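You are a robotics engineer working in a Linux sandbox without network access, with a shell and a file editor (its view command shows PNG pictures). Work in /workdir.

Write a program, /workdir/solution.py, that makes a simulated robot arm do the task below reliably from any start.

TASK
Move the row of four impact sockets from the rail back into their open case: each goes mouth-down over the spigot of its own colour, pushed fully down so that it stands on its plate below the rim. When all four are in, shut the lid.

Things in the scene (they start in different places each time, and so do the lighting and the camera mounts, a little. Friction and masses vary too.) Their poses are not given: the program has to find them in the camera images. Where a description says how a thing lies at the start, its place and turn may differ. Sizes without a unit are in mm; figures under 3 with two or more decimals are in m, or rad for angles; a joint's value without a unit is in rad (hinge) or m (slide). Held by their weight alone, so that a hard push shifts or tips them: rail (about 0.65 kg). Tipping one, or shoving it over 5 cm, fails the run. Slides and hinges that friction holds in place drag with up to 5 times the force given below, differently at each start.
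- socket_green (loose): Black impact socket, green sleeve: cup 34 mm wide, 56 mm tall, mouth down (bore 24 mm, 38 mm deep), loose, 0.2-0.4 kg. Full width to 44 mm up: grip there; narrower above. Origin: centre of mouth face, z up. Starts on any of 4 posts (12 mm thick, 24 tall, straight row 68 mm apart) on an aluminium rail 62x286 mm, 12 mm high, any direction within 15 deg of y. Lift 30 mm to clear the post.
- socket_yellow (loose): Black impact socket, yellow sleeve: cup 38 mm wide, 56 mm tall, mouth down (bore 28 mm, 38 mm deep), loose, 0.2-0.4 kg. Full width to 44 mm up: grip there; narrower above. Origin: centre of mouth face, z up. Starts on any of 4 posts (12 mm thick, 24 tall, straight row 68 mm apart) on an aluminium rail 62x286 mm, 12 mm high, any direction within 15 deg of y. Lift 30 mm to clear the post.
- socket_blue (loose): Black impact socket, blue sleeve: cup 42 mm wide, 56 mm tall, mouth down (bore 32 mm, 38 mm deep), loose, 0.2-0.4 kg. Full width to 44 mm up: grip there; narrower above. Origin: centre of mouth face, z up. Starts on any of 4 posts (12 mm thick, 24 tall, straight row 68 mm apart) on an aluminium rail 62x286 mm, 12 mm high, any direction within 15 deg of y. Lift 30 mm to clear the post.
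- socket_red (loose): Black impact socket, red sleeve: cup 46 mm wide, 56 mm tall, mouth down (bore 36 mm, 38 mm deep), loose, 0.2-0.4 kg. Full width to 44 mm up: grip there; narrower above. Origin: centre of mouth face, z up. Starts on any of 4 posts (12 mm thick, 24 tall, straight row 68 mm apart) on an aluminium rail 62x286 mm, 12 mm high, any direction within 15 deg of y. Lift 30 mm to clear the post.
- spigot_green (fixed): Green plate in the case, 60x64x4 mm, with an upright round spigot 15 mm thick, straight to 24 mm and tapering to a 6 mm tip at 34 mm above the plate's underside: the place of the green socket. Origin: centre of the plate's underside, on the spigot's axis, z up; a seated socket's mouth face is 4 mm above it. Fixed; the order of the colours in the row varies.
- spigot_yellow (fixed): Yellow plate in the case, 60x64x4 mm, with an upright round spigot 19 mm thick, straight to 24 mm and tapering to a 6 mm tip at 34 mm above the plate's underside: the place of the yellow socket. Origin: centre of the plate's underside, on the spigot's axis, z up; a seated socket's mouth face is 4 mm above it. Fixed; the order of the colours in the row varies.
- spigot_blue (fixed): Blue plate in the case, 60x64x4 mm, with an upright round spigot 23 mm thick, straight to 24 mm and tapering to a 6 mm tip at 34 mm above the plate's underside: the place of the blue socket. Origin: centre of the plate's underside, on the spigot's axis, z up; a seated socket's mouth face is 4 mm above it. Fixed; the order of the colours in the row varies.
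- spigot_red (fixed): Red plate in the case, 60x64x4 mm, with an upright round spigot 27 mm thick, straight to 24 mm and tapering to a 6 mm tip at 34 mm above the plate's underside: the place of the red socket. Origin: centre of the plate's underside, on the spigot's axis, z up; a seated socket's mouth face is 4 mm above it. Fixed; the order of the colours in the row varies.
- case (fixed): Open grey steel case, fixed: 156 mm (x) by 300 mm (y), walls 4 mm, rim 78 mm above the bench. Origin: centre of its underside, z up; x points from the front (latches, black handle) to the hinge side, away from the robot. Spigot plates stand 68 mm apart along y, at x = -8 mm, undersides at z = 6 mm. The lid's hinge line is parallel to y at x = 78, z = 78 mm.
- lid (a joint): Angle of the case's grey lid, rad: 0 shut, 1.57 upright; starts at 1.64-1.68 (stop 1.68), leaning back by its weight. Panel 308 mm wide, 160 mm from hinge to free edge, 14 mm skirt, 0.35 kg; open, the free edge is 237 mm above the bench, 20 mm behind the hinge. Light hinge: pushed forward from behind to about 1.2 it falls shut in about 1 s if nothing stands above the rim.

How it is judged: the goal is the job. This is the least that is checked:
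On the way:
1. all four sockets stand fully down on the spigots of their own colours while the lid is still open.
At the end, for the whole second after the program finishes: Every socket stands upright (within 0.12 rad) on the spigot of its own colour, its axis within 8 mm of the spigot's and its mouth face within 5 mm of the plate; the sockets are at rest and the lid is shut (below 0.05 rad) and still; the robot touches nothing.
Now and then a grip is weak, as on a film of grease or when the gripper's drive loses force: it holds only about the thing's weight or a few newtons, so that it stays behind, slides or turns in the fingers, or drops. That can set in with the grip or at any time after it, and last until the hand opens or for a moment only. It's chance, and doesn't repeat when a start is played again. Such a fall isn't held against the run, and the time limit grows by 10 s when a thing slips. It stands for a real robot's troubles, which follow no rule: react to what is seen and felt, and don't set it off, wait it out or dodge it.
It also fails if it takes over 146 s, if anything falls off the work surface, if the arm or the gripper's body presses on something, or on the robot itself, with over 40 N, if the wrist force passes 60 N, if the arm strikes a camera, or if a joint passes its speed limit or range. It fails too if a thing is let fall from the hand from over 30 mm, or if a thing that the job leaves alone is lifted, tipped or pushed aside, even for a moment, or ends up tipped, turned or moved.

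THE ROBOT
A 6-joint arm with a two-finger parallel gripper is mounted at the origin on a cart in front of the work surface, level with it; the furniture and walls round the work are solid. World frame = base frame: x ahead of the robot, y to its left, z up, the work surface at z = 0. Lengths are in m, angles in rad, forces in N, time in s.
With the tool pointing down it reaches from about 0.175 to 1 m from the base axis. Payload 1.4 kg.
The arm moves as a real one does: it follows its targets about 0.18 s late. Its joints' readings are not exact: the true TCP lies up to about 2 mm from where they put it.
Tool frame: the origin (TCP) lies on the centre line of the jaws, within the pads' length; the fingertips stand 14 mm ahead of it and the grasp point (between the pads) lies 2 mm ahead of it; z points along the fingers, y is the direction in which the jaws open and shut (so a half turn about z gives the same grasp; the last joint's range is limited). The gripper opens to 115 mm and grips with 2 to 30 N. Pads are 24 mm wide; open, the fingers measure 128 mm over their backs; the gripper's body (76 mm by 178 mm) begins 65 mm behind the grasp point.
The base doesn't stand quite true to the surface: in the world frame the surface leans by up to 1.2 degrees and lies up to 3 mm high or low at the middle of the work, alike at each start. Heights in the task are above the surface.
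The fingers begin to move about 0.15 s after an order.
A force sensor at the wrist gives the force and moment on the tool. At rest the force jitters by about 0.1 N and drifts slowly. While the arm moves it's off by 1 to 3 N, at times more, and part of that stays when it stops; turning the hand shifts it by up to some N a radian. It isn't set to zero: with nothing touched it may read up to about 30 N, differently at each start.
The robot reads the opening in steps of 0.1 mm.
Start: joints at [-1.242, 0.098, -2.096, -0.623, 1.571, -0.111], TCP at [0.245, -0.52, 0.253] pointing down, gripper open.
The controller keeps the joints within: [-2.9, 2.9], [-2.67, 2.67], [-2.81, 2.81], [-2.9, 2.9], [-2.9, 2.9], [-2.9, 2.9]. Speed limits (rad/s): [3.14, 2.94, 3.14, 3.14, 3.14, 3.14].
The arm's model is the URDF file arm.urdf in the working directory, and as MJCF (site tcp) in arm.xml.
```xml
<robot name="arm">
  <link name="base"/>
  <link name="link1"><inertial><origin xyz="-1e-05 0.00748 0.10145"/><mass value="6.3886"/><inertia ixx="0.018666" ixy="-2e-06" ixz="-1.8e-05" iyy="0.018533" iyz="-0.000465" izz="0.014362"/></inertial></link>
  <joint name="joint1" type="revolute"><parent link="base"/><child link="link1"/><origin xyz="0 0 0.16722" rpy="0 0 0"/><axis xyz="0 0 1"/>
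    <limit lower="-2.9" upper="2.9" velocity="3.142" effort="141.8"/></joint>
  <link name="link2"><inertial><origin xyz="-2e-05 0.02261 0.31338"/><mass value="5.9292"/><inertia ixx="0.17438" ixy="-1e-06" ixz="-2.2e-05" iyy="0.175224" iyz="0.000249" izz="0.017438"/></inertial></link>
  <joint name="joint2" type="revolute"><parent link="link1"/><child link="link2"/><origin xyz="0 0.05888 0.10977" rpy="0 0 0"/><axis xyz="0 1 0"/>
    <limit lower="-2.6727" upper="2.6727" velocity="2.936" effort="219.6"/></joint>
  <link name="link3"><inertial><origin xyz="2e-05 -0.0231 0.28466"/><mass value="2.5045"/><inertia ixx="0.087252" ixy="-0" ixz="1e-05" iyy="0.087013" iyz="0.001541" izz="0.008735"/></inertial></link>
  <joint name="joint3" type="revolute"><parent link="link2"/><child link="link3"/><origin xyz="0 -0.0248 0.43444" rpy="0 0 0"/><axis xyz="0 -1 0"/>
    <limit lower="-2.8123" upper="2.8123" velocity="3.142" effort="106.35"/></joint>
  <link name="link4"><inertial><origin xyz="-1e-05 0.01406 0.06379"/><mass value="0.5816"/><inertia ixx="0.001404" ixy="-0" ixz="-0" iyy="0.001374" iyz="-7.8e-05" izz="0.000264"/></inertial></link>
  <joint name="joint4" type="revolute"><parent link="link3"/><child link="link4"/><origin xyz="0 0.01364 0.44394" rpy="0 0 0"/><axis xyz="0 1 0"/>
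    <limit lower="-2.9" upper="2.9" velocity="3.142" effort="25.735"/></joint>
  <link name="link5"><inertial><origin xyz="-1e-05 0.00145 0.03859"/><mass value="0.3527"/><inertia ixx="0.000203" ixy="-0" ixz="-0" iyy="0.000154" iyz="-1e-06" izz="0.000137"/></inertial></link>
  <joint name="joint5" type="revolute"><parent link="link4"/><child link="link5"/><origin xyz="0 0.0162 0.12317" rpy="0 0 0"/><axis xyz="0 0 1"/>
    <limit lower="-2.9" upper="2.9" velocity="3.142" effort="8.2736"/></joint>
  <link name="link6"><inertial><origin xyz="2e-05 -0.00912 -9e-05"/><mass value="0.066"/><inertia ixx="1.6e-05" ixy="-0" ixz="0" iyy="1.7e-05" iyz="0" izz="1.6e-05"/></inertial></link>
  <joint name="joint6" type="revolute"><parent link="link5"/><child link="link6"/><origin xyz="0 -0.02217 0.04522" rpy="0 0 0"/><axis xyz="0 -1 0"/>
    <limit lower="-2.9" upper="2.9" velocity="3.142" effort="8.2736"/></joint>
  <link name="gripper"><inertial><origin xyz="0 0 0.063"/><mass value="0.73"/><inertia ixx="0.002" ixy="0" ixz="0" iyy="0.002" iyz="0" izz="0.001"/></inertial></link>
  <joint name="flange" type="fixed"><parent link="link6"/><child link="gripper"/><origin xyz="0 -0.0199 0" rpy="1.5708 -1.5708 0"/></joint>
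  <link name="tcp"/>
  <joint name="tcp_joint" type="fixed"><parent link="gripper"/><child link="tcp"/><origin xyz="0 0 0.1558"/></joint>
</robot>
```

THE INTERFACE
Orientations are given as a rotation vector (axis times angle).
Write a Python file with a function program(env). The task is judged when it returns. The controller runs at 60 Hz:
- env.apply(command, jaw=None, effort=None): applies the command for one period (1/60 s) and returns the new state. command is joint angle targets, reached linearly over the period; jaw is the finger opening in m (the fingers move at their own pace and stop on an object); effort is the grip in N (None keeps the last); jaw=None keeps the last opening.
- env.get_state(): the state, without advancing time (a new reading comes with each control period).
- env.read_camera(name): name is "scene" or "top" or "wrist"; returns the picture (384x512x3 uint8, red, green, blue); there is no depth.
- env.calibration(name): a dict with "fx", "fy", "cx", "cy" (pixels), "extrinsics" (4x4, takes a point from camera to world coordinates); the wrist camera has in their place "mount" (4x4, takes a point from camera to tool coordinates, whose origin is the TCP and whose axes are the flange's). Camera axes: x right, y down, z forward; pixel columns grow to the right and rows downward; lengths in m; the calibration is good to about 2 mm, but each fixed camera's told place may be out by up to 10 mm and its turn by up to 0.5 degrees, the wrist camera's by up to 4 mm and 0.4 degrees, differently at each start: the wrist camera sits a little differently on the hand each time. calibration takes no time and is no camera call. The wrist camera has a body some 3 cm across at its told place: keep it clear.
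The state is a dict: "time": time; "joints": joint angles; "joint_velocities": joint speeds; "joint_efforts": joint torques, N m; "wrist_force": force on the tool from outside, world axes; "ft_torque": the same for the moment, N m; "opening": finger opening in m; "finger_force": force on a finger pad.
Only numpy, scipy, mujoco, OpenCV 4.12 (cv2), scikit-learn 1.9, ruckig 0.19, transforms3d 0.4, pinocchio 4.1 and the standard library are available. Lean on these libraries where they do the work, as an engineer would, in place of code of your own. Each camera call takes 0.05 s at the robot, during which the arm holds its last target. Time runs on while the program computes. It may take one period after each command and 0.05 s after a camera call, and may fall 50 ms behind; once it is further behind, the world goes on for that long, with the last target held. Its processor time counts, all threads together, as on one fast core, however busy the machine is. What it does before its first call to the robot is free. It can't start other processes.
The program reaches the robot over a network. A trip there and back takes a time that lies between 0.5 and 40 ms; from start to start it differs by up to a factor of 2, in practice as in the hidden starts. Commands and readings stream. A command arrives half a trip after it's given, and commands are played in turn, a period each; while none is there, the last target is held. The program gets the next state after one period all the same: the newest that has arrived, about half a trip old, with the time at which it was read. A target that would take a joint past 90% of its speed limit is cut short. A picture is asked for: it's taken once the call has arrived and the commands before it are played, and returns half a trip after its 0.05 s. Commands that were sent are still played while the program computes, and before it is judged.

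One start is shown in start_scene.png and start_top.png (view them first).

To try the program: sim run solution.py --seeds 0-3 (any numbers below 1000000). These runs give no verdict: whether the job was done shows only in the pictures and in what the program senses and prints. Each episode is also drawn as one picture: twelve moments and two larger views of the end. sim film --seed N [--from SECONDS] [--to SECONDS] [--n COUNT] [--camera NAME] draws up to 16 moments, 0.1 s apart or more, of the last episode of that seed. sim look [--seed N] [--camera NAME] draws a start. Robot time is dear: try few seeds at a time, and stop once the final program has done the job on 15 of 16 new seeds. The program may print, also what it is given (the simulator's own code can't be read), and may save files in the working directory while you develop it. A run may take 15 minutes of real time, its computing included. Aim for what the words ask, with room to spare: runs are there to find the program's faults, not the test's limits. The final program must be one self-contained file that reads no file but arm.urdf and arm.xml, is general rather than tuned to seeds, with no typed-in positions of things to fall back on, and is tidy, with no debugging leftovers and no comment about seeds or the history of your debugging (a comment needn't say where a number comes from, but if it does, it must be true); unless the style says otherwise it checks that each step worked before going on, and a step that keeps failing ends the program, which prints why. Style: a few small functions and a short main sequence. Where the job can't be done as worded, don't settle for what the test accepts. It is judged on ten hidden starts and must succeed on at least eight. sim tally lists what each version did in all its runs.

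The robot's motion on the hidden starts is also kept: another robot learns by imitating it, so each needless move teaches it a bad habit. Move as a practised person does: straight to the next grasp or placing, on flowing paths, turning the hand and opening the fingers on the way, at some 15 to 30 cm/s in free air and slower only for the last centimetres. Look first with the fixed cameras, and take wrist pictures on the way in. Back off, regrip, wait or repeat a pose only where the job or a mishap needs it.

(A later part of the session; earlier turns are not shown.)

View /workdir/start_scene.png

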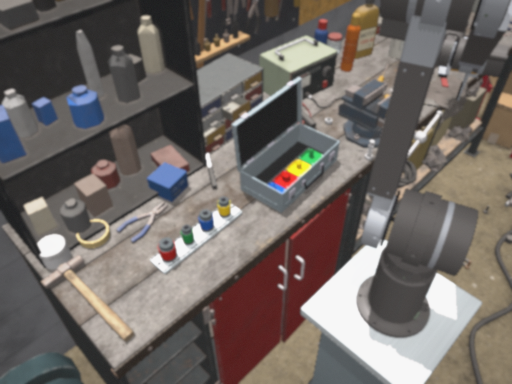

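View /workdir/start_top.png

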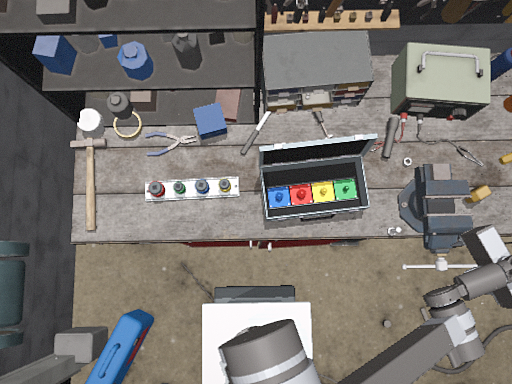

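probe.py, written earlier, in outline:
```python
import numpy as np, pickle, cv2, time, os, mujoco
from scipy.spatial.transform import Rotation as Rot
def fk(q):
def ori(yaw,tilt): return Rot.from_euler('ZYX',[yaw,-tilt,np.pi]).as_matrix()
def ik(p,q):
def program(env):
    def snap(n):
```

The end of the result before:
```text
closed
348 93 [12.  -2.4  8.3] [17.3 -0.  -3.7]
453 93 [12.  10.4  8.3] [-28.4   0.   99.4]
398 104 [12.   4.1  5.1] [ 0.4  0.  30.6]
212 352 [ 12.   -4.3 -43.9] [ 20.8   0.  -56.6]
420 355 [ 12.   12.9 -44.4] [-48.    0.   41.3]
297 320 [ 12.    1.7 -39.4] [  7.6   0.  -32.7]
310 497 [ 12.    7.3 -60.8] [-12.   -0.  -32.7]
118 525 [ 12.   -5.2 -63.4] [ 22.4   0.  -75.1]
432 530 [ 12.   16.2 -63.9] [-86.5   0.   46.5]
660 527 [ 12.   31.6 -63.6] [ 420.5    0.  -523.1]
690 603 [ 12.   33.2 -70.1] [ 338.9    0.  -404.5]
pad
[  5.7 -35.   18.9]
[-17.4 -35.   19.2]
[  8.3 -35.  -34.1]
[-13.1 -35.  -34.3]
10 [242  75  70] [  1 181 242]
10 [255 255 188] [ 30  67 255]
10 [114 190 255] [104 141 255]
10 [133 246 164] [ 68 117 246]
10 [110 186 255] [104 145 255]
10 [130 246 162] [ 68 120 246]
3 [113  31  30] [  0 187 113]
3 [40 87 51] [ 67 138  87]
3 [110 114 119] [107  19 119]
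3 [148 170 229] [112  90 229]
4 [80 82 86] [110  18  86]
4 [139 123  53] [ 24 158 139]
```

```bash
cd /workdir; mkdir -p data/looks; for s in $(seq 0 39); do for c in top scene; do f=$(sim look --seed $s --camera $c | awk '{print $2}'); mv $f data/looks/${c}_$s.png; done; done; rm pics/look_*; python -c "
import cv2,numpy as np
im=[cv2.imread(f'data/looks/top_{i}.png')[90:260,80:420] for i in range(8,40)]
cv2.imwrite('/tmp/top.png',cv2.resize(np.vstack([np.hstack(im[i:i+4]) for i in range(0,32,4)]),None,fx=1.25,fy=1.25,interpolation=cv2.INTER_CUBIC))"
```

View /tmp/top.png

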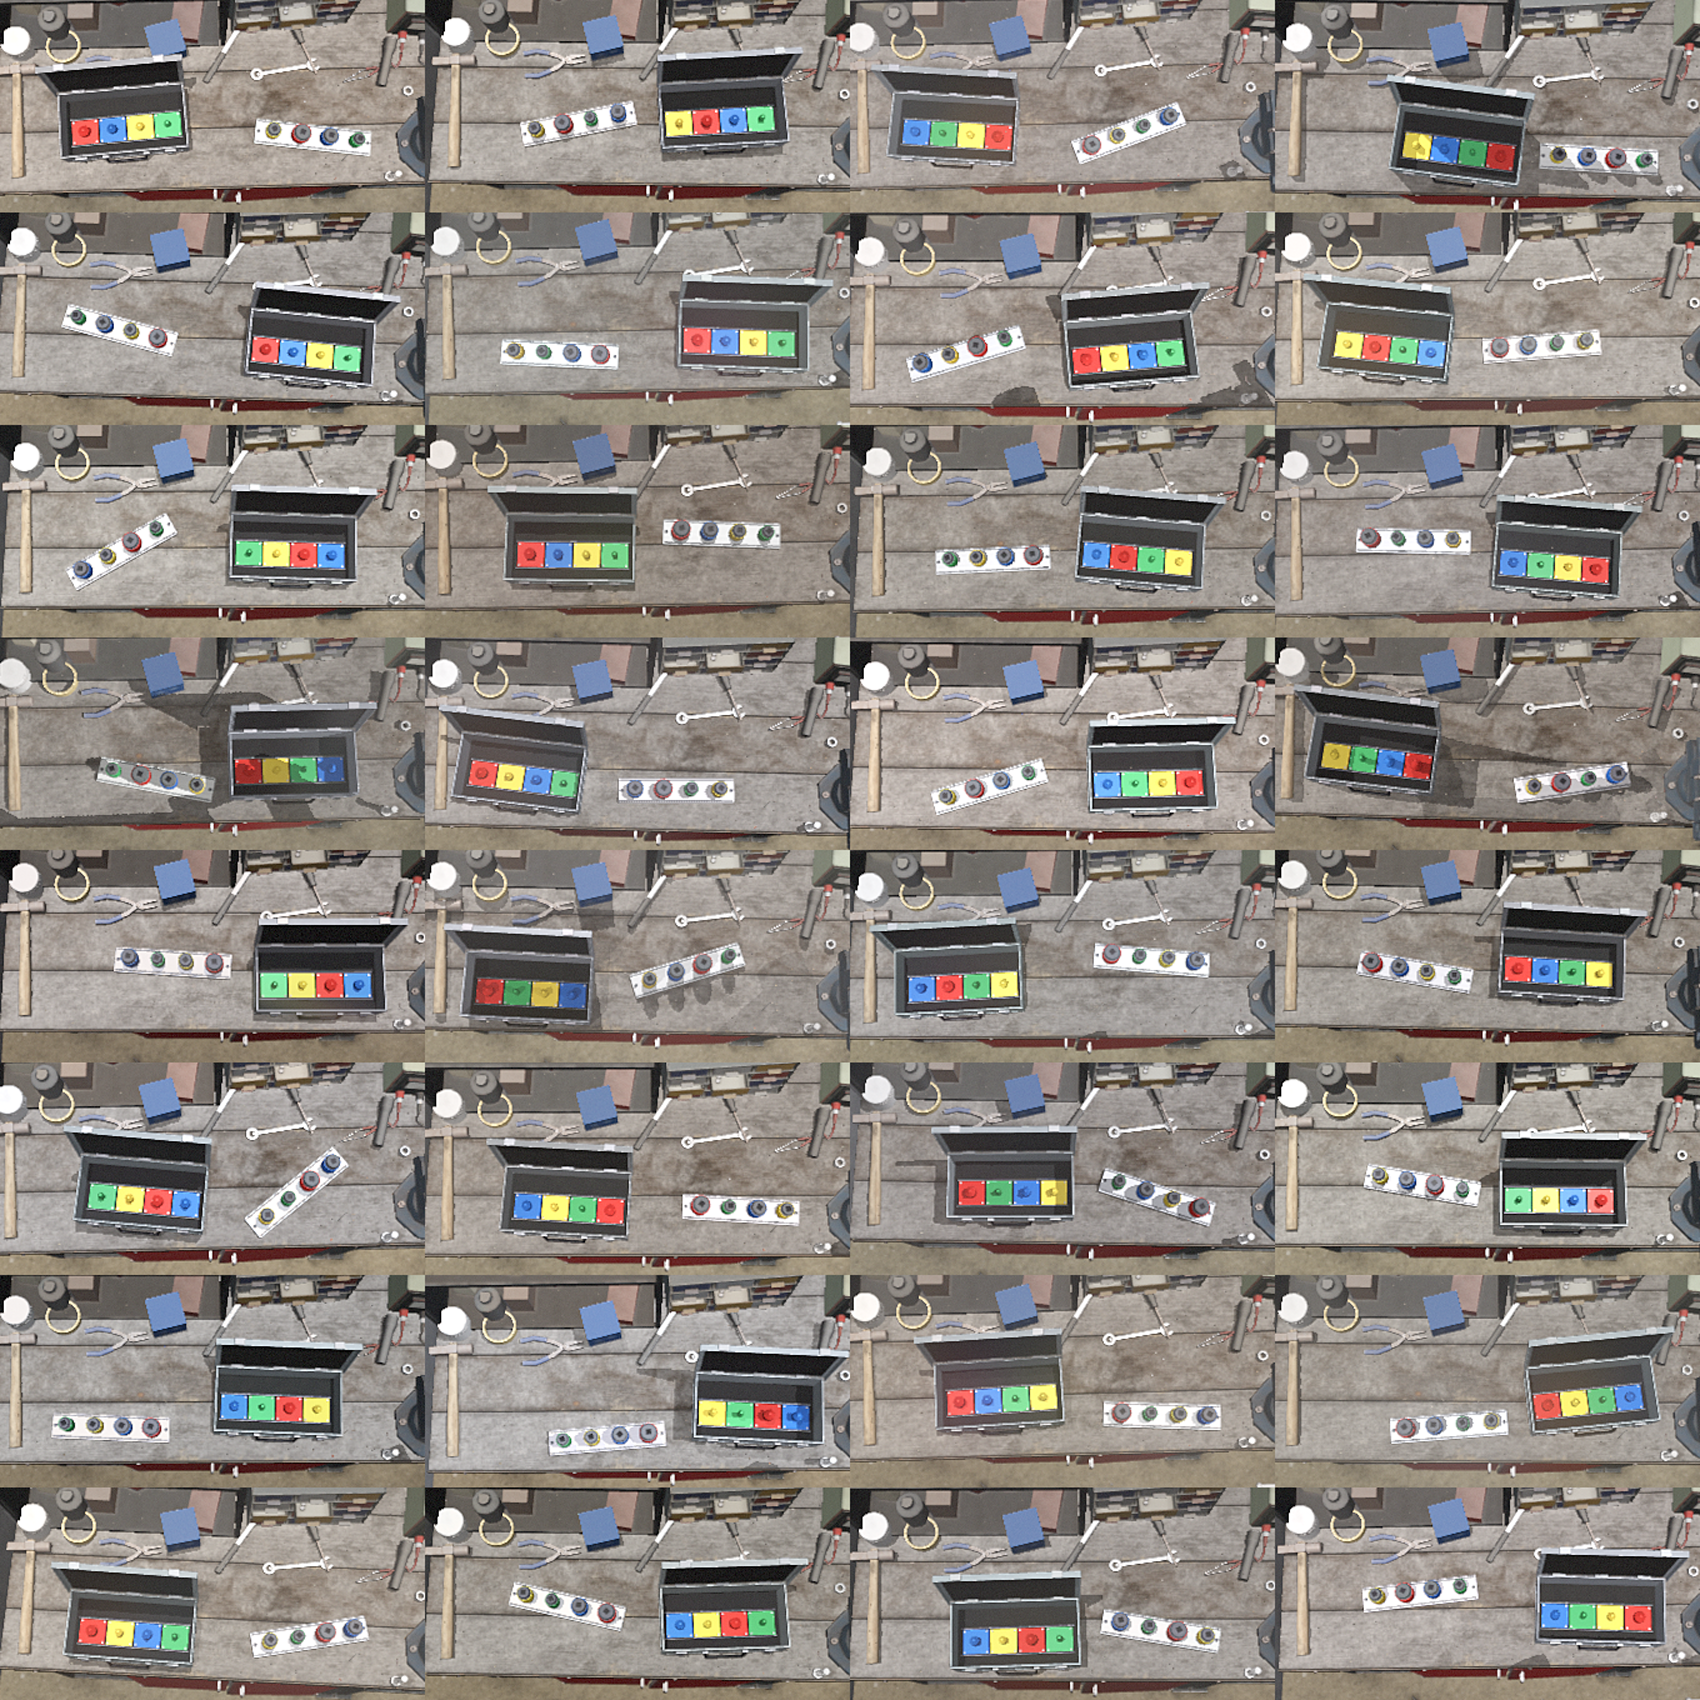

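```bash
cd /workdir; cat > t1.py <<'E'
import cv2,numpy as np,pickle,itertools,time
pics,log=pickle.load(open('data/probe.pkl','rb'))
HUES={'green':(50,85),'yellow':(21,35),'blue':(98,122),'red':(-8,7)}
def masks(im):
    h,s,v=cv2.split(cv2.cvtColor(im,cv2.COLOR_RGB2HSV))
    ok=((s>100)&(v>40))|((s>40)&(v>240))
    return {c:ok&((h.astype(np.int16)-a)%180<=b-a) for c,(a,b) in HUES.items()}
cols={'green':(0,255,0),'yellow':(0,255,255),'blue':(255,80,0),'red':(0,0,255)}
def vis(im):
    o=im[...,::-1]//3
    o=o.copy()
    for c,m in masks(im).items(): o[m]=cols[c]
    return o
if __name__=='__main__':
    ims=[vis(cv2.imread(f'data/looks/scene_{i}.png')[...,::-1].copy())[80:320,60:400] for i in (0,2,4,6,20,23,25,28,29,34,35,33)]
    ims+=[vis(cv2.imread(f'data/looks/top_{i}.png')[...,::-1].copy())[50:290,80:420] for i in (0,20,23,25)]
    ims+=[cv2.resize(vis(pics[i]['im']),(340,240),interpolation=cv2.INTER_AREA) for i in (2,3,6,10)]
    cv2.imwrite('/tmp/a.png',cv2.resize(np.vstack([np.hstack(ims[i:i+4]) for i in range(0,20,4)]),None,fx=1.3,fy=1.3))
E
python t1.py
```

View /tmp/a.png

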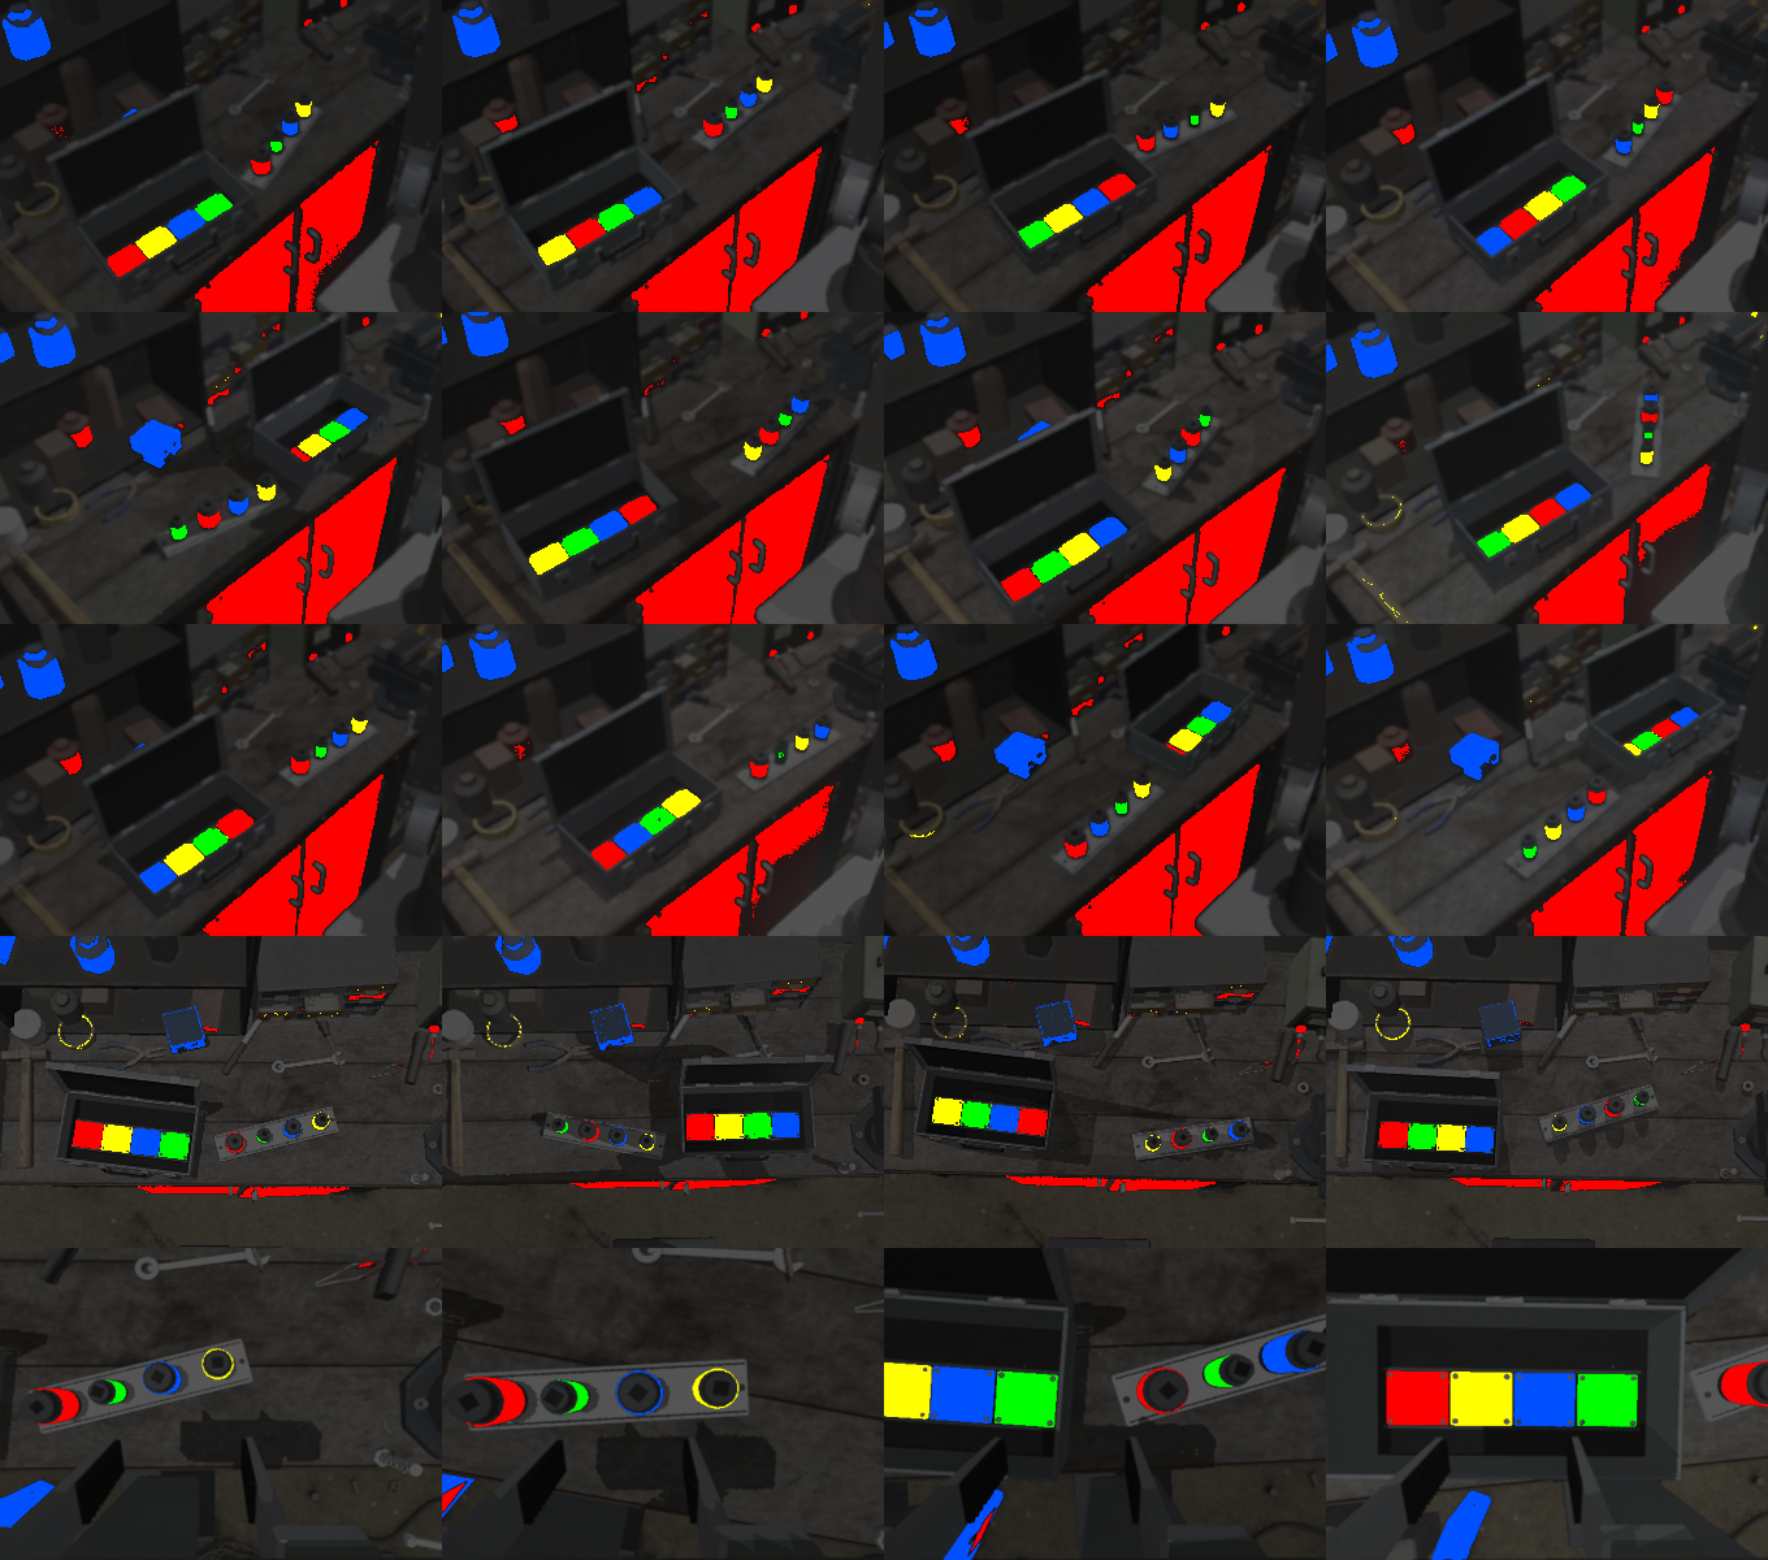

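```bash
cd /workdir; cat > t2.py <<'E'
import cv2,numpy as np,pickle,itertools,time
from scipy.optimize import least_squares
from probe import fk
pics,log=pickle.load(open('data/probe.pkl','rb'))
HUES={'green':(50,85),'yellow':(21,35),'blue':(98,122),'red':(-8,7)}
RAD=dict(green=.017,yellow=.019,blue=.021,red=.023)
def mask(im,c):
    h,s,v=cv2.split(cv2.cvtColor(im,cv2.COLOR_RGB2HSV)); ch=cv2.multiply(s,v,scale=1/255)
    a,b=HUES[c]; ch=ch*((h.astype(np.int16)-a)%180<=b-a)
    return (ch>np.maximum(22,cv2.dilate(ch,np.ones((5,5)))//2))&((s>70)|(ch>45))
A=np.linspace(0,2*np.pi,24,endpoint=False);D=np.c_[np.cos(A),np.sin(A)]
B=np.linspace(0,2*np.pi,40,endpoint=False);C=np.c_[np.cos(B),np.sin(B)]
def proj(p,P,w=0,d=np.zeros(3)):
    c=p['c'];M=c['mount'].copy();M[:3,3]+=d;T=fk(p['a']['joints']*(1-w)+w*p['b']['joints'])@M
    X=(P-T[:3,3])@T[:3,:3];return X[:,:2]/X[:,2:]*c['fx']+[c['cx'],c['cy']]
def sleeve(xyz,r,z0,z1): return np.vstack([np.c_[C*r,np.full(40,z)] for z in (z0,z1)])+xyz
def data(p,c,uv,m=14):
    k=np.zeros((384,512),np.uint8);h=cv2.convexHull(uv.astype(np.int32));cv2.fillConvexPoly(k,h,1);cv2.polylines(k,[h],True,1,2*m)
    v,u=np.nonzero(mask(p['im'],c)&(k>0));return (np.c_[u,v]@D.T).max(0) if len(u)>10 else None
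S=dict(red=(.427,-.003),green=(.444,-.068),blue=(.461,-.134),yellow=(.478,-.2))
obs=[(i,k,c,data(pics[i],c,proj(pics[i],sleeve([*S[c],.012],RAD[c],.005,.04)))) for i in (2,3,4) for k,c in enumerate(S) if not(i==4 and c=='yellow')]
def res(x): return np.concatenate([(proj(pics[i],sleeve([*x[2*k:2*k+2],0],RAD[c]+x[8],x[9],x[10]))@D.T).max(0)-h for i,k,c,h in obs])
r=least_squares(res,np.r_[np.ravel(list(S.values())),0,.017,.05],loss='cauchy',f_scale=.7,x_scale=.001)
print(r.x.round(4)); np.set_printoptions(linewidth=200,suppress=True); print(r.fun.reshape(-1,24).round(1)); print(np.linalg.norm(np.diff(r.x[:8].reshape(4,2),axis=0),axis=1))
def plate(x,k):
    P=np.array([[a*.03,b*.032+(1.5-k)*.068] for a in(-1,1) for b in(-1,1)]);R=np.array([[np.cos(x[3]),-np.sin(x[3])],[np.sin(x[3]),np.cos(x[3])]])
    return np.c_[P@R.T+x[:2],np.full(4,x[2])]
x0=np.array([.442,.235,.01,-.12])
for i in (7,8,9,10,11):
  for w in ((0,.5,1) if i<10 else (0,)):
    ob=[(k,data(pics[i],c,proj(pics[i],plate(x0,k),w))) for k,c in enumerate(['red','yellow','blue','green'])]
    f=lambda x:np.concatenate([(proj(pics[i],plate(x,k),w)@D.T).max(0)+x[4]-h for k,h in ob if h is not None])
    r=least_squares(f,np.r_[x0,0],loss='cauchy',f_scale=.7,x_scale=[.001,.001,.001,.01,1]);print(i,w,r.x.round(4),np.median(abs(r.fun)))
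print(r.fun.reshape(-1,24).round(1))
E
python t2.py
```

```text
[ 0.4276  0.0045  0.4451 -0.0616  0.4621 -0.1268  0.4792 -0.1928 -0.0006
  0.0253  0.052 ]
[[ 0.6 -0.2 -0.4 -0.3 -0.1  0.4 -1.4 -2.7 -3.1 -1.8  0.8  4.9  5.3  1.8 -0.4 -0.9 -0.9 -0.2  1.4  1.9  1.3  1.2  0.6  0.3]
 [ 1.2  0.1 -0.   0.5  0.4  0.7 -0.9 -1.3 -1.   0.3  2.6  6.   4.1  1.8  0.5  0.3  1.2  1.6  2.   2.5  1.9  1.6  1.2  0.8]
 [ 1.1  0.7  0.3  0.9  0.7  0.3 -0.8 -0.8 -1.  -1.  -0.5 -0.5 -0.1 -0.   0.2  0.1  0.5  0.9  1.3  0.7  1.2  1.9  1.8  1.4]
 [ 0.6 -0.1  0.   0.6  0.   0.   0.4 -0.4 -0.3 -0.6 -0.4 -0.1  0.5  0.1  0.6  0.1 -0.2  0.   0.5  0.6  1.5  1.6  0.9  0.1]
 [-0.9 -0.9 -0.9 -0.1  0.   0.3 -1.1 -2.  -3.  -2.1  0.6  5.5  9.   3.6  0.1 -1.5 -1.6 -0.9  0.1  0.8  0.3 -0.2 -1.1 -0.9]
 [ 0.1 -0.1  0.2  0.7  0.8  0.8 -0.4 -0.6 -0.7 -0.6  0.4  2.9  6.6  4.5  1.7  0.2  0.1  0.7  1.4  1.2  0.9  0.4  0.2 -0. ]
 [-0.2 -0.8 -1.  -1.1 -0.9 -0.7 -0.2 -0.2  0.2  0.6  0.4  0.5  1.1  0.7  0.7  0.7  0.4 -0.  -0.1 -0.3  0.2 -0.4 -0.9 -0.6]
 [-1.  -0.2  0.1 -0.2  0.3  0.1  0.3  0.7  1.1  0.6  0.1 -0.3  0.1 -0.4 -0.6  0.4  0.1  0.2  1.1 -0.1 -0.1 -0.2 -0.3 -0.7]
 [ 0.8 -0.3 -0.9 -0.2 -0.6 -0.5 -0.1 -0.3 -0.6 -0.   0.  -0.2 -0.8 -0.4 -0.3 -0.5 -1.3 -1.  -0.9 -1.7 -0.8 -0.9 -0.9 -0.1]
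 [-0.1  0.1  0.1  0.9  0.1  0.6  0.9  0.5  1.5  0.7  0.7  0.2  0.4 -0.1 -0.4  0.1  0.1  0.1 -0.1 -0.2 -0.1 -0.4  0.1 -0.4]
 [13.2  7.9  3.3  0.6 -0.2 -0.1  0.1  1.4  0.5 -0.4 -1.7 -1.9 -2.1 -2.6 -2.2 -1.9 -0.7 -0.2 -0.4 -1.3 -0.7 -0.1  2.4  7. ]]
[0.0684454  0.06731043 0.06816628]
7 0 [ 0.4355  0.245   0.0136 -0.1132 -0.7975] 0.40580543644085765
7 0.5 [ 0.4366  0.2502  0.0115 -0.1166 -1.7554] 0.6417112993442711
7 1 [ 0.437   0.2532  0.0125 -0.11   -4.816 ] 1.2891932596817028
8 0 [ 0.4361  0.2468  0.0132 -0.1156 -0.5839] 0.40437014414655437
8 0.5 [ 0.4367  0.2499  0.0101 -0.116  -1.0259] 0.4322405360472885
8 1 [ 0.4371  0.2517  0.0105 -0.1146 -2.7905] 0.7231280460624916
9 0 [ 0.4363  0.2469  0.0128 -0.1153 -0.5499] 0.3960045096531388
9 0.5 [ 0.4366  0.2481  0.0123 -0.116  -0.6309] 0.41175262750993014
9 1 [ 0.4368  0.2492  0.0113 -0.1165 -0.7785] 0.4873140489147012
10 0 [ 0.4363  0.247   0.0131 -0.1166 -0.602 ] 0.44188959983183906
11 0 [ 0.4361  0.2465  0.0123 -0.1147 -1.1295] 0.5407210559815354
[[-0.2  0.2  0.6  0.9  0.4 -0.8 -2.   1.2  4.5  7.4  9.8 11.4 12.4 12.2 11.1  9.2  6.6  3.4 -0.   0.3  1.1  1.6  1.5  1.2]
 [-0.6 -0.9 -0.5 -0.2 -0.7 -1.2 -1.8 -0.1  1.7  3.3  3.9  2.6 -0.  -0.3 -0.4 -0.6 -0.8 -1.  -1.3 -0.1  0.2  0.4  0.1 -0.2]
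 [-1.  -0.7 -0.3  0.1 -0.  -0.2 -0.5 -0.4  0.9  2.   1.8  1.  -1.2 -0.4 -0.1  0.2  0.  -0.2 -0.6 -0.2  0.2  0.6  0.1 -0.4]
 [-0.4  0.1  0.4  0.4  0.3  0.1 -0.2 -0.1  0.9  1.4  0.9  0.2 -1.3 -0.8 -0.2  0.3  0.4  0.3 -0.8 -0.3  0.3  0.8  0.5  0.1]]
```

```bash
cd /workdir; cat > solution.py <<'E'
"""Move four impact sockets from their rail onto the spigots in their case, then shut the lid.

A hand pose is (x, y, z, yaw, lean). The jaws open along the hand's y axis, and lean tips the
hand back towards the robot about that axis. Poses of things are 4x4 matrices.
"""
import itertools

import cv2
import mujoco
import numpy as np
import ruckig
from scipy.spatial.transform import Rotation

cv2.setNumThreads(1)

RADIUS = {"green": 0.017, "yellow": 0.019, "blue": 0.021, "red": 0.023}
HUES = {"green": (50, 85), "yellow": (21, 35), "blue": (98, 122), "red": (-8, 7)}
INK = dict(zip(RADIUS, (255 * np.eye(4)).tolist()))
NO_INK = [0, 0, 0, 0]
PITCH, ROW_X, PLATE_Z, RAIL_Z, RIM_Z, HINGE_X, LID_LENGTH = 0.068, -0.008, 0.010, 0.012, 0.078, 0.078, 0.160

LEAN = 0.26          # keeps the wrist camera off the open lid, and points it straight down
GRIP_Z = 0.032       # TCP above a gripped socket's mouth
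GRIP_FORCE = 20.0
JAW_PLAY = 0.016     # opening beyond a socket's width
TRAVEL_Z = 0.140     # TCP height at which a held socket clears the rim
FAST, SLOW, CREEP = 0.26, 0.10, 0.025
TOUCH = 6.0          # change of wrist force that counts as contact
PERIOD = 1 / 60


class Failure(Exception):
    """A step that could not be done."""


# ---------------------------------------------------------------- geometry

def frame(position=(0, 0, 0), turn=(0, 0, 0)):
    pose = np.eye(4)
    pose[:3, :3] = cv2.Rodrigues(np.array(turn, float))[0]
    pose[:3, 3] = position
    return pose


def transform(pose, points):
    return np.asarray(points) @ pose[:3, :3].T + pose[:3, 3]


def heading(pose):
    return np.arctan2(-pose[0, 1], pose[1, 1])


def hand_frame(hand):
    return frame(hand[:3], (0, 0, hand[3])) @ frame(turn=(0, -hand[4], 0)) @ np.diag([1, -1, -1, 1])


def box(x, y, z):
    return np.array(list(itertools.product(x, y, z)), float)


def cylinder(radius, *heights):
    angle = np.linspace(0, 2 * np.pi, 20, endpoint=False)
    return np.vstack([np.c_[radius * np.cos(angle), radius * np.sin(angle), np.full(20, z)] for z in heights])


PLATE = box((-0.030, 0.030), (-0.032, 0.032), (0,))
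SPIGOT = {c: np.vstack([cylinder(r - 0.0095, 0, 0.020), cylinder(0.003, 0.030)]) for c, r in RADIUS.items()}
WALLS = [box((s * 0.074, s * 0.078), (-0.150, 0.150), (0.006, RIM_Z)) for s in (-1, 1)] + \
        [box((-0.078, 0.078), (s * 0.146, s * 0.150), (0.006, RIM_Z)) for s in (-1, 1)]
OPEN_LID = box((0.066, 0.100), (-0.154, 0.154), (RIM_Z, 0.240))
SOCKET = {c: [(cylinder(r - 0.0013, 0, 0.008), NO_INK), (cylinder(r, 0.008, 0.038), INK[c]),
              (cylinder(r - 0.0013, 0.038, 0.044), NO_INK), (cylinder(r - 0.006, 0.044, 0.056), NO_INK)]
          for c, r in RADIUS.items()}


def fingers(opening):
    """Corners of the two tapered fingers, in the tool frame."""
    half = opening / 2
    return [np.vstack([box((-0.012, 0.012), (s * half, s * (half + thickness)), (z,))
                       for z, thickness in ((0.014, 0.0065), (-0.063, 0.012))]) for s in (-1, 1)]


class World:
    """What is known of the scene."""

    def __init__(self, case, order, sockets):
        self.case = case          # pose of the case
        self.order = order        # colours of the spigots along the case's y axis
        self.sockets = sockets    # colour -> pose of each socket that is not in the hand

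    def seat(self, colour):
        return self.case @ frame((ROW_X, (self.order.index(colour) - 1.5) * PITCH, PLATE_Z))

    def in_case(self, pose):
        return np.all(np.abs(transform(np.linalg.inv(self.case), pose[:3, 3])[:2]) < (0.078, 0.150))


# ---------------------------------------------------------------- vision

class Picture:
    """A camera image as one mask per colour, with the camera's pose."""

    def __init__(self, image, calibration, tool=None, opening=None):
        self.image, self.tool, self.opening = image, tool, opening
        self.pose = calibration["extrinsics"] if tool is None else tool @ calibration["mount"]
        self.focal = np.array([calibration["fx"], calibration["fy"]])
        self.centre = np.array([calibration["cx"], calibration["cy"]])
        hue, saturation, value = cv2.split(cv2.cvtColor(image, cv2.COLOR_RGB2HSV))
        chroma = cv2.multiply(saturation, value, scale=1 / 255)
        masks = []
        for colour, (low, high) in HUES.items():
            own = chroma & cv2.LUT(hue, np.uint8(255) * ((np.arange(256) - low) % 180 <= high - low))
            vivid = (saturation > (55 if colour == "green" else 95)) | (chroma > 50)
            strong = own > np.maximum(18, cv2.dilate(own, np.ones((5, 5), np.uint8)) // 2)
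            masks.append(np.uint8(255) * (vivid & strong))
        self.masks = cv2.merge(masks)

    def project(self, points):
        local = (points - self.pose[:3, 3]) @ self.pose[:3, :3]
        return local[:, :2] / np.maximum(local[:, 2:], 0.01) * self.focal + self.centre

    def on_plane(self, pixel, z):
        ray = self.pose[:3, :3] @ np.r_[(pixel - self.centre) / self.focal, 1]
        return self.pose[:3, 3] + ray * (z - self.pose[2, 3]) / ray[2]

    def outline(self, pose, points):
        return cv2.convexHull(self.project(transform(pose, points)).astype(np.float32))[:, 0]


def blobs(picture, mask, z, smallest, largest):
    """World positions, at height z, of the patches of a mask whose area (m^2) is in a range."""
    mask = cv2.morphologyEx(mask, cv2.MORPH_CLOSE, np.ones((5, 5), np.uint8))
    _, _, stats, centres = cv2.connectedComponentsWithStats(mask)
    found = []
    for pixels, centre in zip(stats[1:, cv2.CC_STAT_AREA], centres[1:]):
        if pixels >= 4:
            point = picture.on_plane(centre, z)
            area = pixels * (np.linalg.norm(point - picture.pose[:3, 3]) / picture.focal[0]) ** 2
            if smallest < area < largest:
                found.append(point)
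    return np.reshape(found, (-1, 3))


def find_row(picture, z, smallest, largest, allowed=lambda point: True):
    """Four patches, one of each colour, in a straight row at the pitch: colour -> position."""
    spots = {c: [p for p in blobs(picture, picture.masks[..., i], z, smallest, largest) if allowed(p)]
             for i, c in enumerate(RADIUS)}
    best, best_error = None, 0.02
    for first, last in itertools.combinations(RADIUS, 2):
        inner = [c for c in RADIUS if c not in (first, last)]
        for a, b in itertools.product(spots[first], spots[last]):
            stretch = abs(np.linalg.norm(b - a) - 3 * PITCH)
            if stretch > best_error or not all(spots[c] for c in inner):
                continue
            for middle in (inner, inner[::-1]):
                row, error = {first: a, last: b}, stretch
                for colour, ideal in zip(middle, np.linspace(a, b, 4)[1:3]):
                    row[colour] = min(spots[colour], key=lambda p: np.linalg.norm(p - ideal))
                    error = max(error, np.linalg.norm(row[colour] - ideal))
                if error < best_error:
                    best, best_error = row, error
    return best


def survey(top, scene):
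    """A first model of the scene from the fixed cameras."""
    plates = find_row(top, PLATE_Z, 0.0018, 0.006)
    if plates is None:
        raise Failure("the four plates of the case were not found")
    order = sorted(plates, key=lambda c: plates[c][1])
    along = plates[order[-1]] - plates[order[0]]
    case = frame(np.mean(list(plates.values()), 0), (0, 0, np.arctan2(-along[0], along[1])))
    world = World(case @ frame((-ROW_X, 0, -PLATE_Z)), order, {})
    for picture, z in ((scene, RAIL_Z + 0.032), (top, RAIL_Z + 0.030)):
        sleeves = find_row(picture, z, 0.00003, 0.0025, lambda p: not world.in_case(frame(p)))
        if sleeves:
            world.sockets = {c: frame((p[0], p[1], RAIL_Z)) for c, p in sleeves.items()}
            return world
    raise Failure("the four sockets were not found")


def socket_shapes(picture, colour, pose):
    """Outlines and inks of a socket's sections, the farthest first."""
    eye = (picture.pose[:3, 3] - pose[:3, 3]) @ pose[:3, 2]
    sections = sorted(SOCKET[colour], key=lambda section: -abs(section[0][[0, -1], 2].mean() - eye))
    return [(picture.outline(pose, points), ink) for points, ink in sections]


def plate_shapes(picture, world):
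    seats = {c: world.seat(c) for c in world.order}
    return [(picture.outline(seats[c], PLATE), INK[c]) for c in seats] + \
           [(picture.outline(seats[c], SPIGOT[c]), INK[c]) for c in seats]


def wall_shapes(picture, world):
    return [(picture.outline(world.case, wall), NO_INK) for wall in WALLS]


def finger_shapes(picture):
    if picture.tool is None:
        return []
    return [(picture.outline(picture.tool, finger), NO_INK) for finger in fingers(picture.opening)]


def paint(shapes, corner, size, scale):
    """Draw shapes, later ones in front, into the masks of an image window of the given size."""
    canvas = np.zeros((3 * size[1], 3 * size[0], 4), np.uint8)
    for outline, ink in shapes:
        pixels = (outline - corner + 0.5) * 3 * scale - 0.5
        cv2.fillConvexPoly(canvas, np.int32(np.round(16 * pixels)), ink, shift=4)
    return cv2.resize(canvas, size, interpolation=cv2.INTER_AREA)


def fit(picture, shapes_at, pose, spread, focus, scales):
    """Adjust a pose until the shapes drawn from it match the picture's masks (Gauss-Newton).

    spread is the prior uncertainty of the pose along and about its own axes (0: fixed), focus the
    outlines round which the picture is compared. Returns the pose and the share of coloured
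    pixels that disagree.
    """
    spread = np.array(spread)
    free = np.flatnonzero(spread)
    pixel = np.linalg.norm(pose[:3, 3] - picture.pose[:3, 3]) / picture.focal[0]
    points = np.vstack(focus)
    margin = 1.5 * spread[:3].max() / pixel + 4
    corner = np.clip(points.min(0) - margin, 0, (512, 384)).astype(int)
    end = np.clip(points.max(0) + margin, 0, (512, 384)).astype(int)
    if min(end - corner) < 20:
        return pose, 1.0
    window = picture.masks[corner[1]:end[1], corner[0]:end[0]]
    lever = np.r_[np.ones(3), np.full(3, np.ptp(points, axis=0).max() * pixel / 2)]
    shift = np.zeros(6)
    for scale in scales:
        seen = cv2.resize(window, None, fx=scale, fy=scale, interpolation=cv2.INTER_AREA)

        def drawn(x):
            return paint(shapes_at(pose @ frame(x[:3], x[3:])), corner, seen.shape[1::-1], scale)

        def soft(masks):
            return cv2.GaussianBlur(masks, (0, 0), 1.3).ravel() / np.float32(255)

        steps = np.diag(pixel / scale / lever)[free]
        for _ in range(3):
            here = soft(drawn(shift))
            slope = np.array([(soft(drawn(shift + s)) - soft(drawn(shift - s))) / (2 * s.max()) for s in steps])
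            prior = 0.5 / spread[free] ** 2
            shift[free] += np.linalg.solve(slope @ slope.T + np.diag(prior),
                                           slope @ (soft(seen) - here) - prior * shift[free])
    model, seen = soft(drawn(shift)), soft(seen)
    return pose @ frame(shift[:3], shift[3:]), np.abs(model - seen).sum() / (model.sum() + seen.sum() + 1)
E
cat > t3.py <<'E'
from solution import *
import pickle,time
from probe import fk
np.set_printoptions(precision=4,suppress=True,linewidth=200)
pics,log=pickle.load(open('data/probe.pkl','rb'))
for s in range(40):
    t=time.process_time()
    P=[Picture(cv2.imread(f'data/looks/{n}_{s}.png')[...,::-1].copy(),pics[i]['c']) for i,n in enumerate(('top','scene'))]
    try:
        w=survey(*P); dt=time.process_time()-t
        r=find_row(P[0],.042,.00003,.0025,lambda p: not w.in_case(frame(p)))
        so=sorted(w.sockets,key=lambda c:w.sockets[c][1,3])
        print(s,round(dt,3),w.case[:2,3],round(heading(w.case),2),''.join(c[0] for c in w.order),''.join(c[0] for c in so),find_row(P[1],.044,.00003,.0025,lambda p: not w.in_case(frame(p))) is not None, r and (''.join(c[0] for c in sorted(r,key=lambda c:r[c][1])),min((transform(np.linalg.inv(w.case),p)[:2] for p in r.values()),key=lambda p:abs(p[1]))))
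    except Failure as e: print(s,e)
E
python t3.py
```

```text
0 0.045 [0.4528 0.2497] -0.12 gbyr ybgr True ('ybgr', array([ 0.0007, -0.2461]))
1 0.039 [ 0.526  -0.1276] 0.12 ygrb gbry True ('gbry', array([0.0294, 0.338 ]))
2 0.04 [0.4928 0.2636] -0.07 bgry ybgr True ('ybgr', array([ 0.0534, -0.3365]))
3 0.042 [ 0.499 -0.169] 0.03 gryb gryb True ('gryb', array([-0.0394,  0.3562]))
4 0.041 [0.4578 0.2228] -0.08 rbyg ygbr True ('ygbr', array([ 0.0518, -0.2267]))
5 0.04 [ 0.5014 -0.1544] -0.04 bryg ybrg True ('ybrg', array([-0.0151,  0.3234]))
6 0.039 [0.4949 0.2041] -0.06 gyrb rygb True ('rygb', array([-0.0214, -0.2656]))
7 0.038 [ 0.5058 -0.1202] -0.05 yrgb bgyr True ('bgyr', array([-0.0823,  0.2889]))
8 0.037 [0.4976 0.2514] 0.09 gybr gbry True ('gbry', array([-0.0538, -0.3504]))
9 0.04 [ 0.515  -0.1616] 0.05 gbry bgry True ('bgry', array([0.0116, 0.2451]))
10 0.04 [0.482  0.2971] -0.06 rygb bgyr True ('bgyr', array([-0.0256, -0.3269]))
11 0.039 [0.4401 0.1088] -0.13 rgby grby True ('grby', array([ 0.0037, -0.2355]))
12 0.038 [ 0.4635 -0.1892] -0.11 gybr rybg True ('rybg', array([-0.0224,  0.3529]))
13 0.038 [ 0.4934 -0.2088] -0.04 gybr rbgy True ('rbgy', array([-0.0511,  0.3222]))
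14 0.037 [ 0.4572 -0.1203] 0.08 gbyr gryb True ('gryb', array([0.054, 0.29 ]))
15 0.041 [0.4771 0.2777] -0.1 bgry ygbr True ('ygbr', array([ 0.006 , -0.2604]))
16 0.038 [ 0.4941 -0.1498] -0.04 bryg gryb True ('gryb', array([0.0347, 0.3248]))
17 0.039 [0.4932 0.1984] -0.01 gybr gybr True ('gybr', array([ 0.0418, -0.2645]))
18 0.039 [ 0.4833 -0.1434] -0.09 ygrb rbyg True ('rbyg', array([-0.0373,  0.2469]))
19 0.04 [ 0.4636 -0.1235] -0.09 rygb ybgr True ('ybgr', array([0.026, 0.247]))
20 0.039 [ 0.4854 -0.1478] 0.03 bgyr ybrg True ('ybrg', array([-0.0508,  0.2212]))
21 0.028 [0.4658 0.3169] -0.12 gbyr ygrb True ('ygrb', array([-0.0181, -0.2743]))
22 0.03 [ 0.4524 -0.1688] 0.02 rygb gbry True ('gbry', array([0.0167, 0.2814]))
23 0.028 [0.5094 0.3115] -0.12 rbgy bgry True ('bgry', array([-0.0353, -0.379 ]))
24 0.031 [ 0.4799 -0.2119] -0.0 bryg rygb True ('rygb', array([0.0293, 0.2465]))
25 0.034 [0.46   0.2995] -0.06 bygr grby True ('grby', array([ 0.0327, -0.2858]))
26 0.029 [0.4766 0.2837] 0.05 ygrb bygr True ('bygr', array([ 0.0698, -0.3633]))
27 0.028 [ 0.5135 -0.1351] -0.07 ygbr gybr True ('gybr', array([-0.0519,  0.2457]))
28 0.027 [0.4737 0.2066] -0.09 bryg brgy True ('brgy', array([-0.0329, -0.2914]))
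29 0.033 [0.4536 0.2065] -0.06 rgyb ybgr True ('ybgr', array([ 0.0032, -0.3173]))
30 0.028 [0.4925 0.1614] 0.0 ybgr rybg True ('rybg', array([ 0.0013, -0.2527]))
31 0.036 [ 0.4731 -0.1362] -0.02 rbyg grby True ('grby', array([0.0027, 0.2357]))
32 0.038 [ 0.484  -0.1137] -0.04 yrgb rbyg True ('rbyg', array([-0.0835,  0.2871]))
33 0.032 [ 0.4668 -0.2442] -0.05 brgy rbyg True ('rbyg', array([-0.079 ,  0.2425]))
34 0.035 [0.5057 0.1887] 0.06 ygbr bygr True ('bygr', array([-0.0694, -0.2742]))
35 0.034 [ 0.5002 -0.2052] 0.1 bgyr ygbr True ('ygbr', array([-0.0435,  0.2376]))
36 0.036 [0.4517 0.2314] -0.07 gbyr brgy True ('brgy', array([-0.0164, -0.3244]))
37 0.03 [ 0.4756 -0.1627] 0.03 gryb rbgy True ('rbgy', array([0.0131, 0.2734]))
38 0.036 [0.4365 0.1489] 0.03 gryb yrgb True ('yrgb', array([ 0.0165, -0.2416]))
39 0.034 [ 0.4935 -0.2267] -0.03 rygb gbry True ('gbry', array([0.044 , 0.3308]))
```

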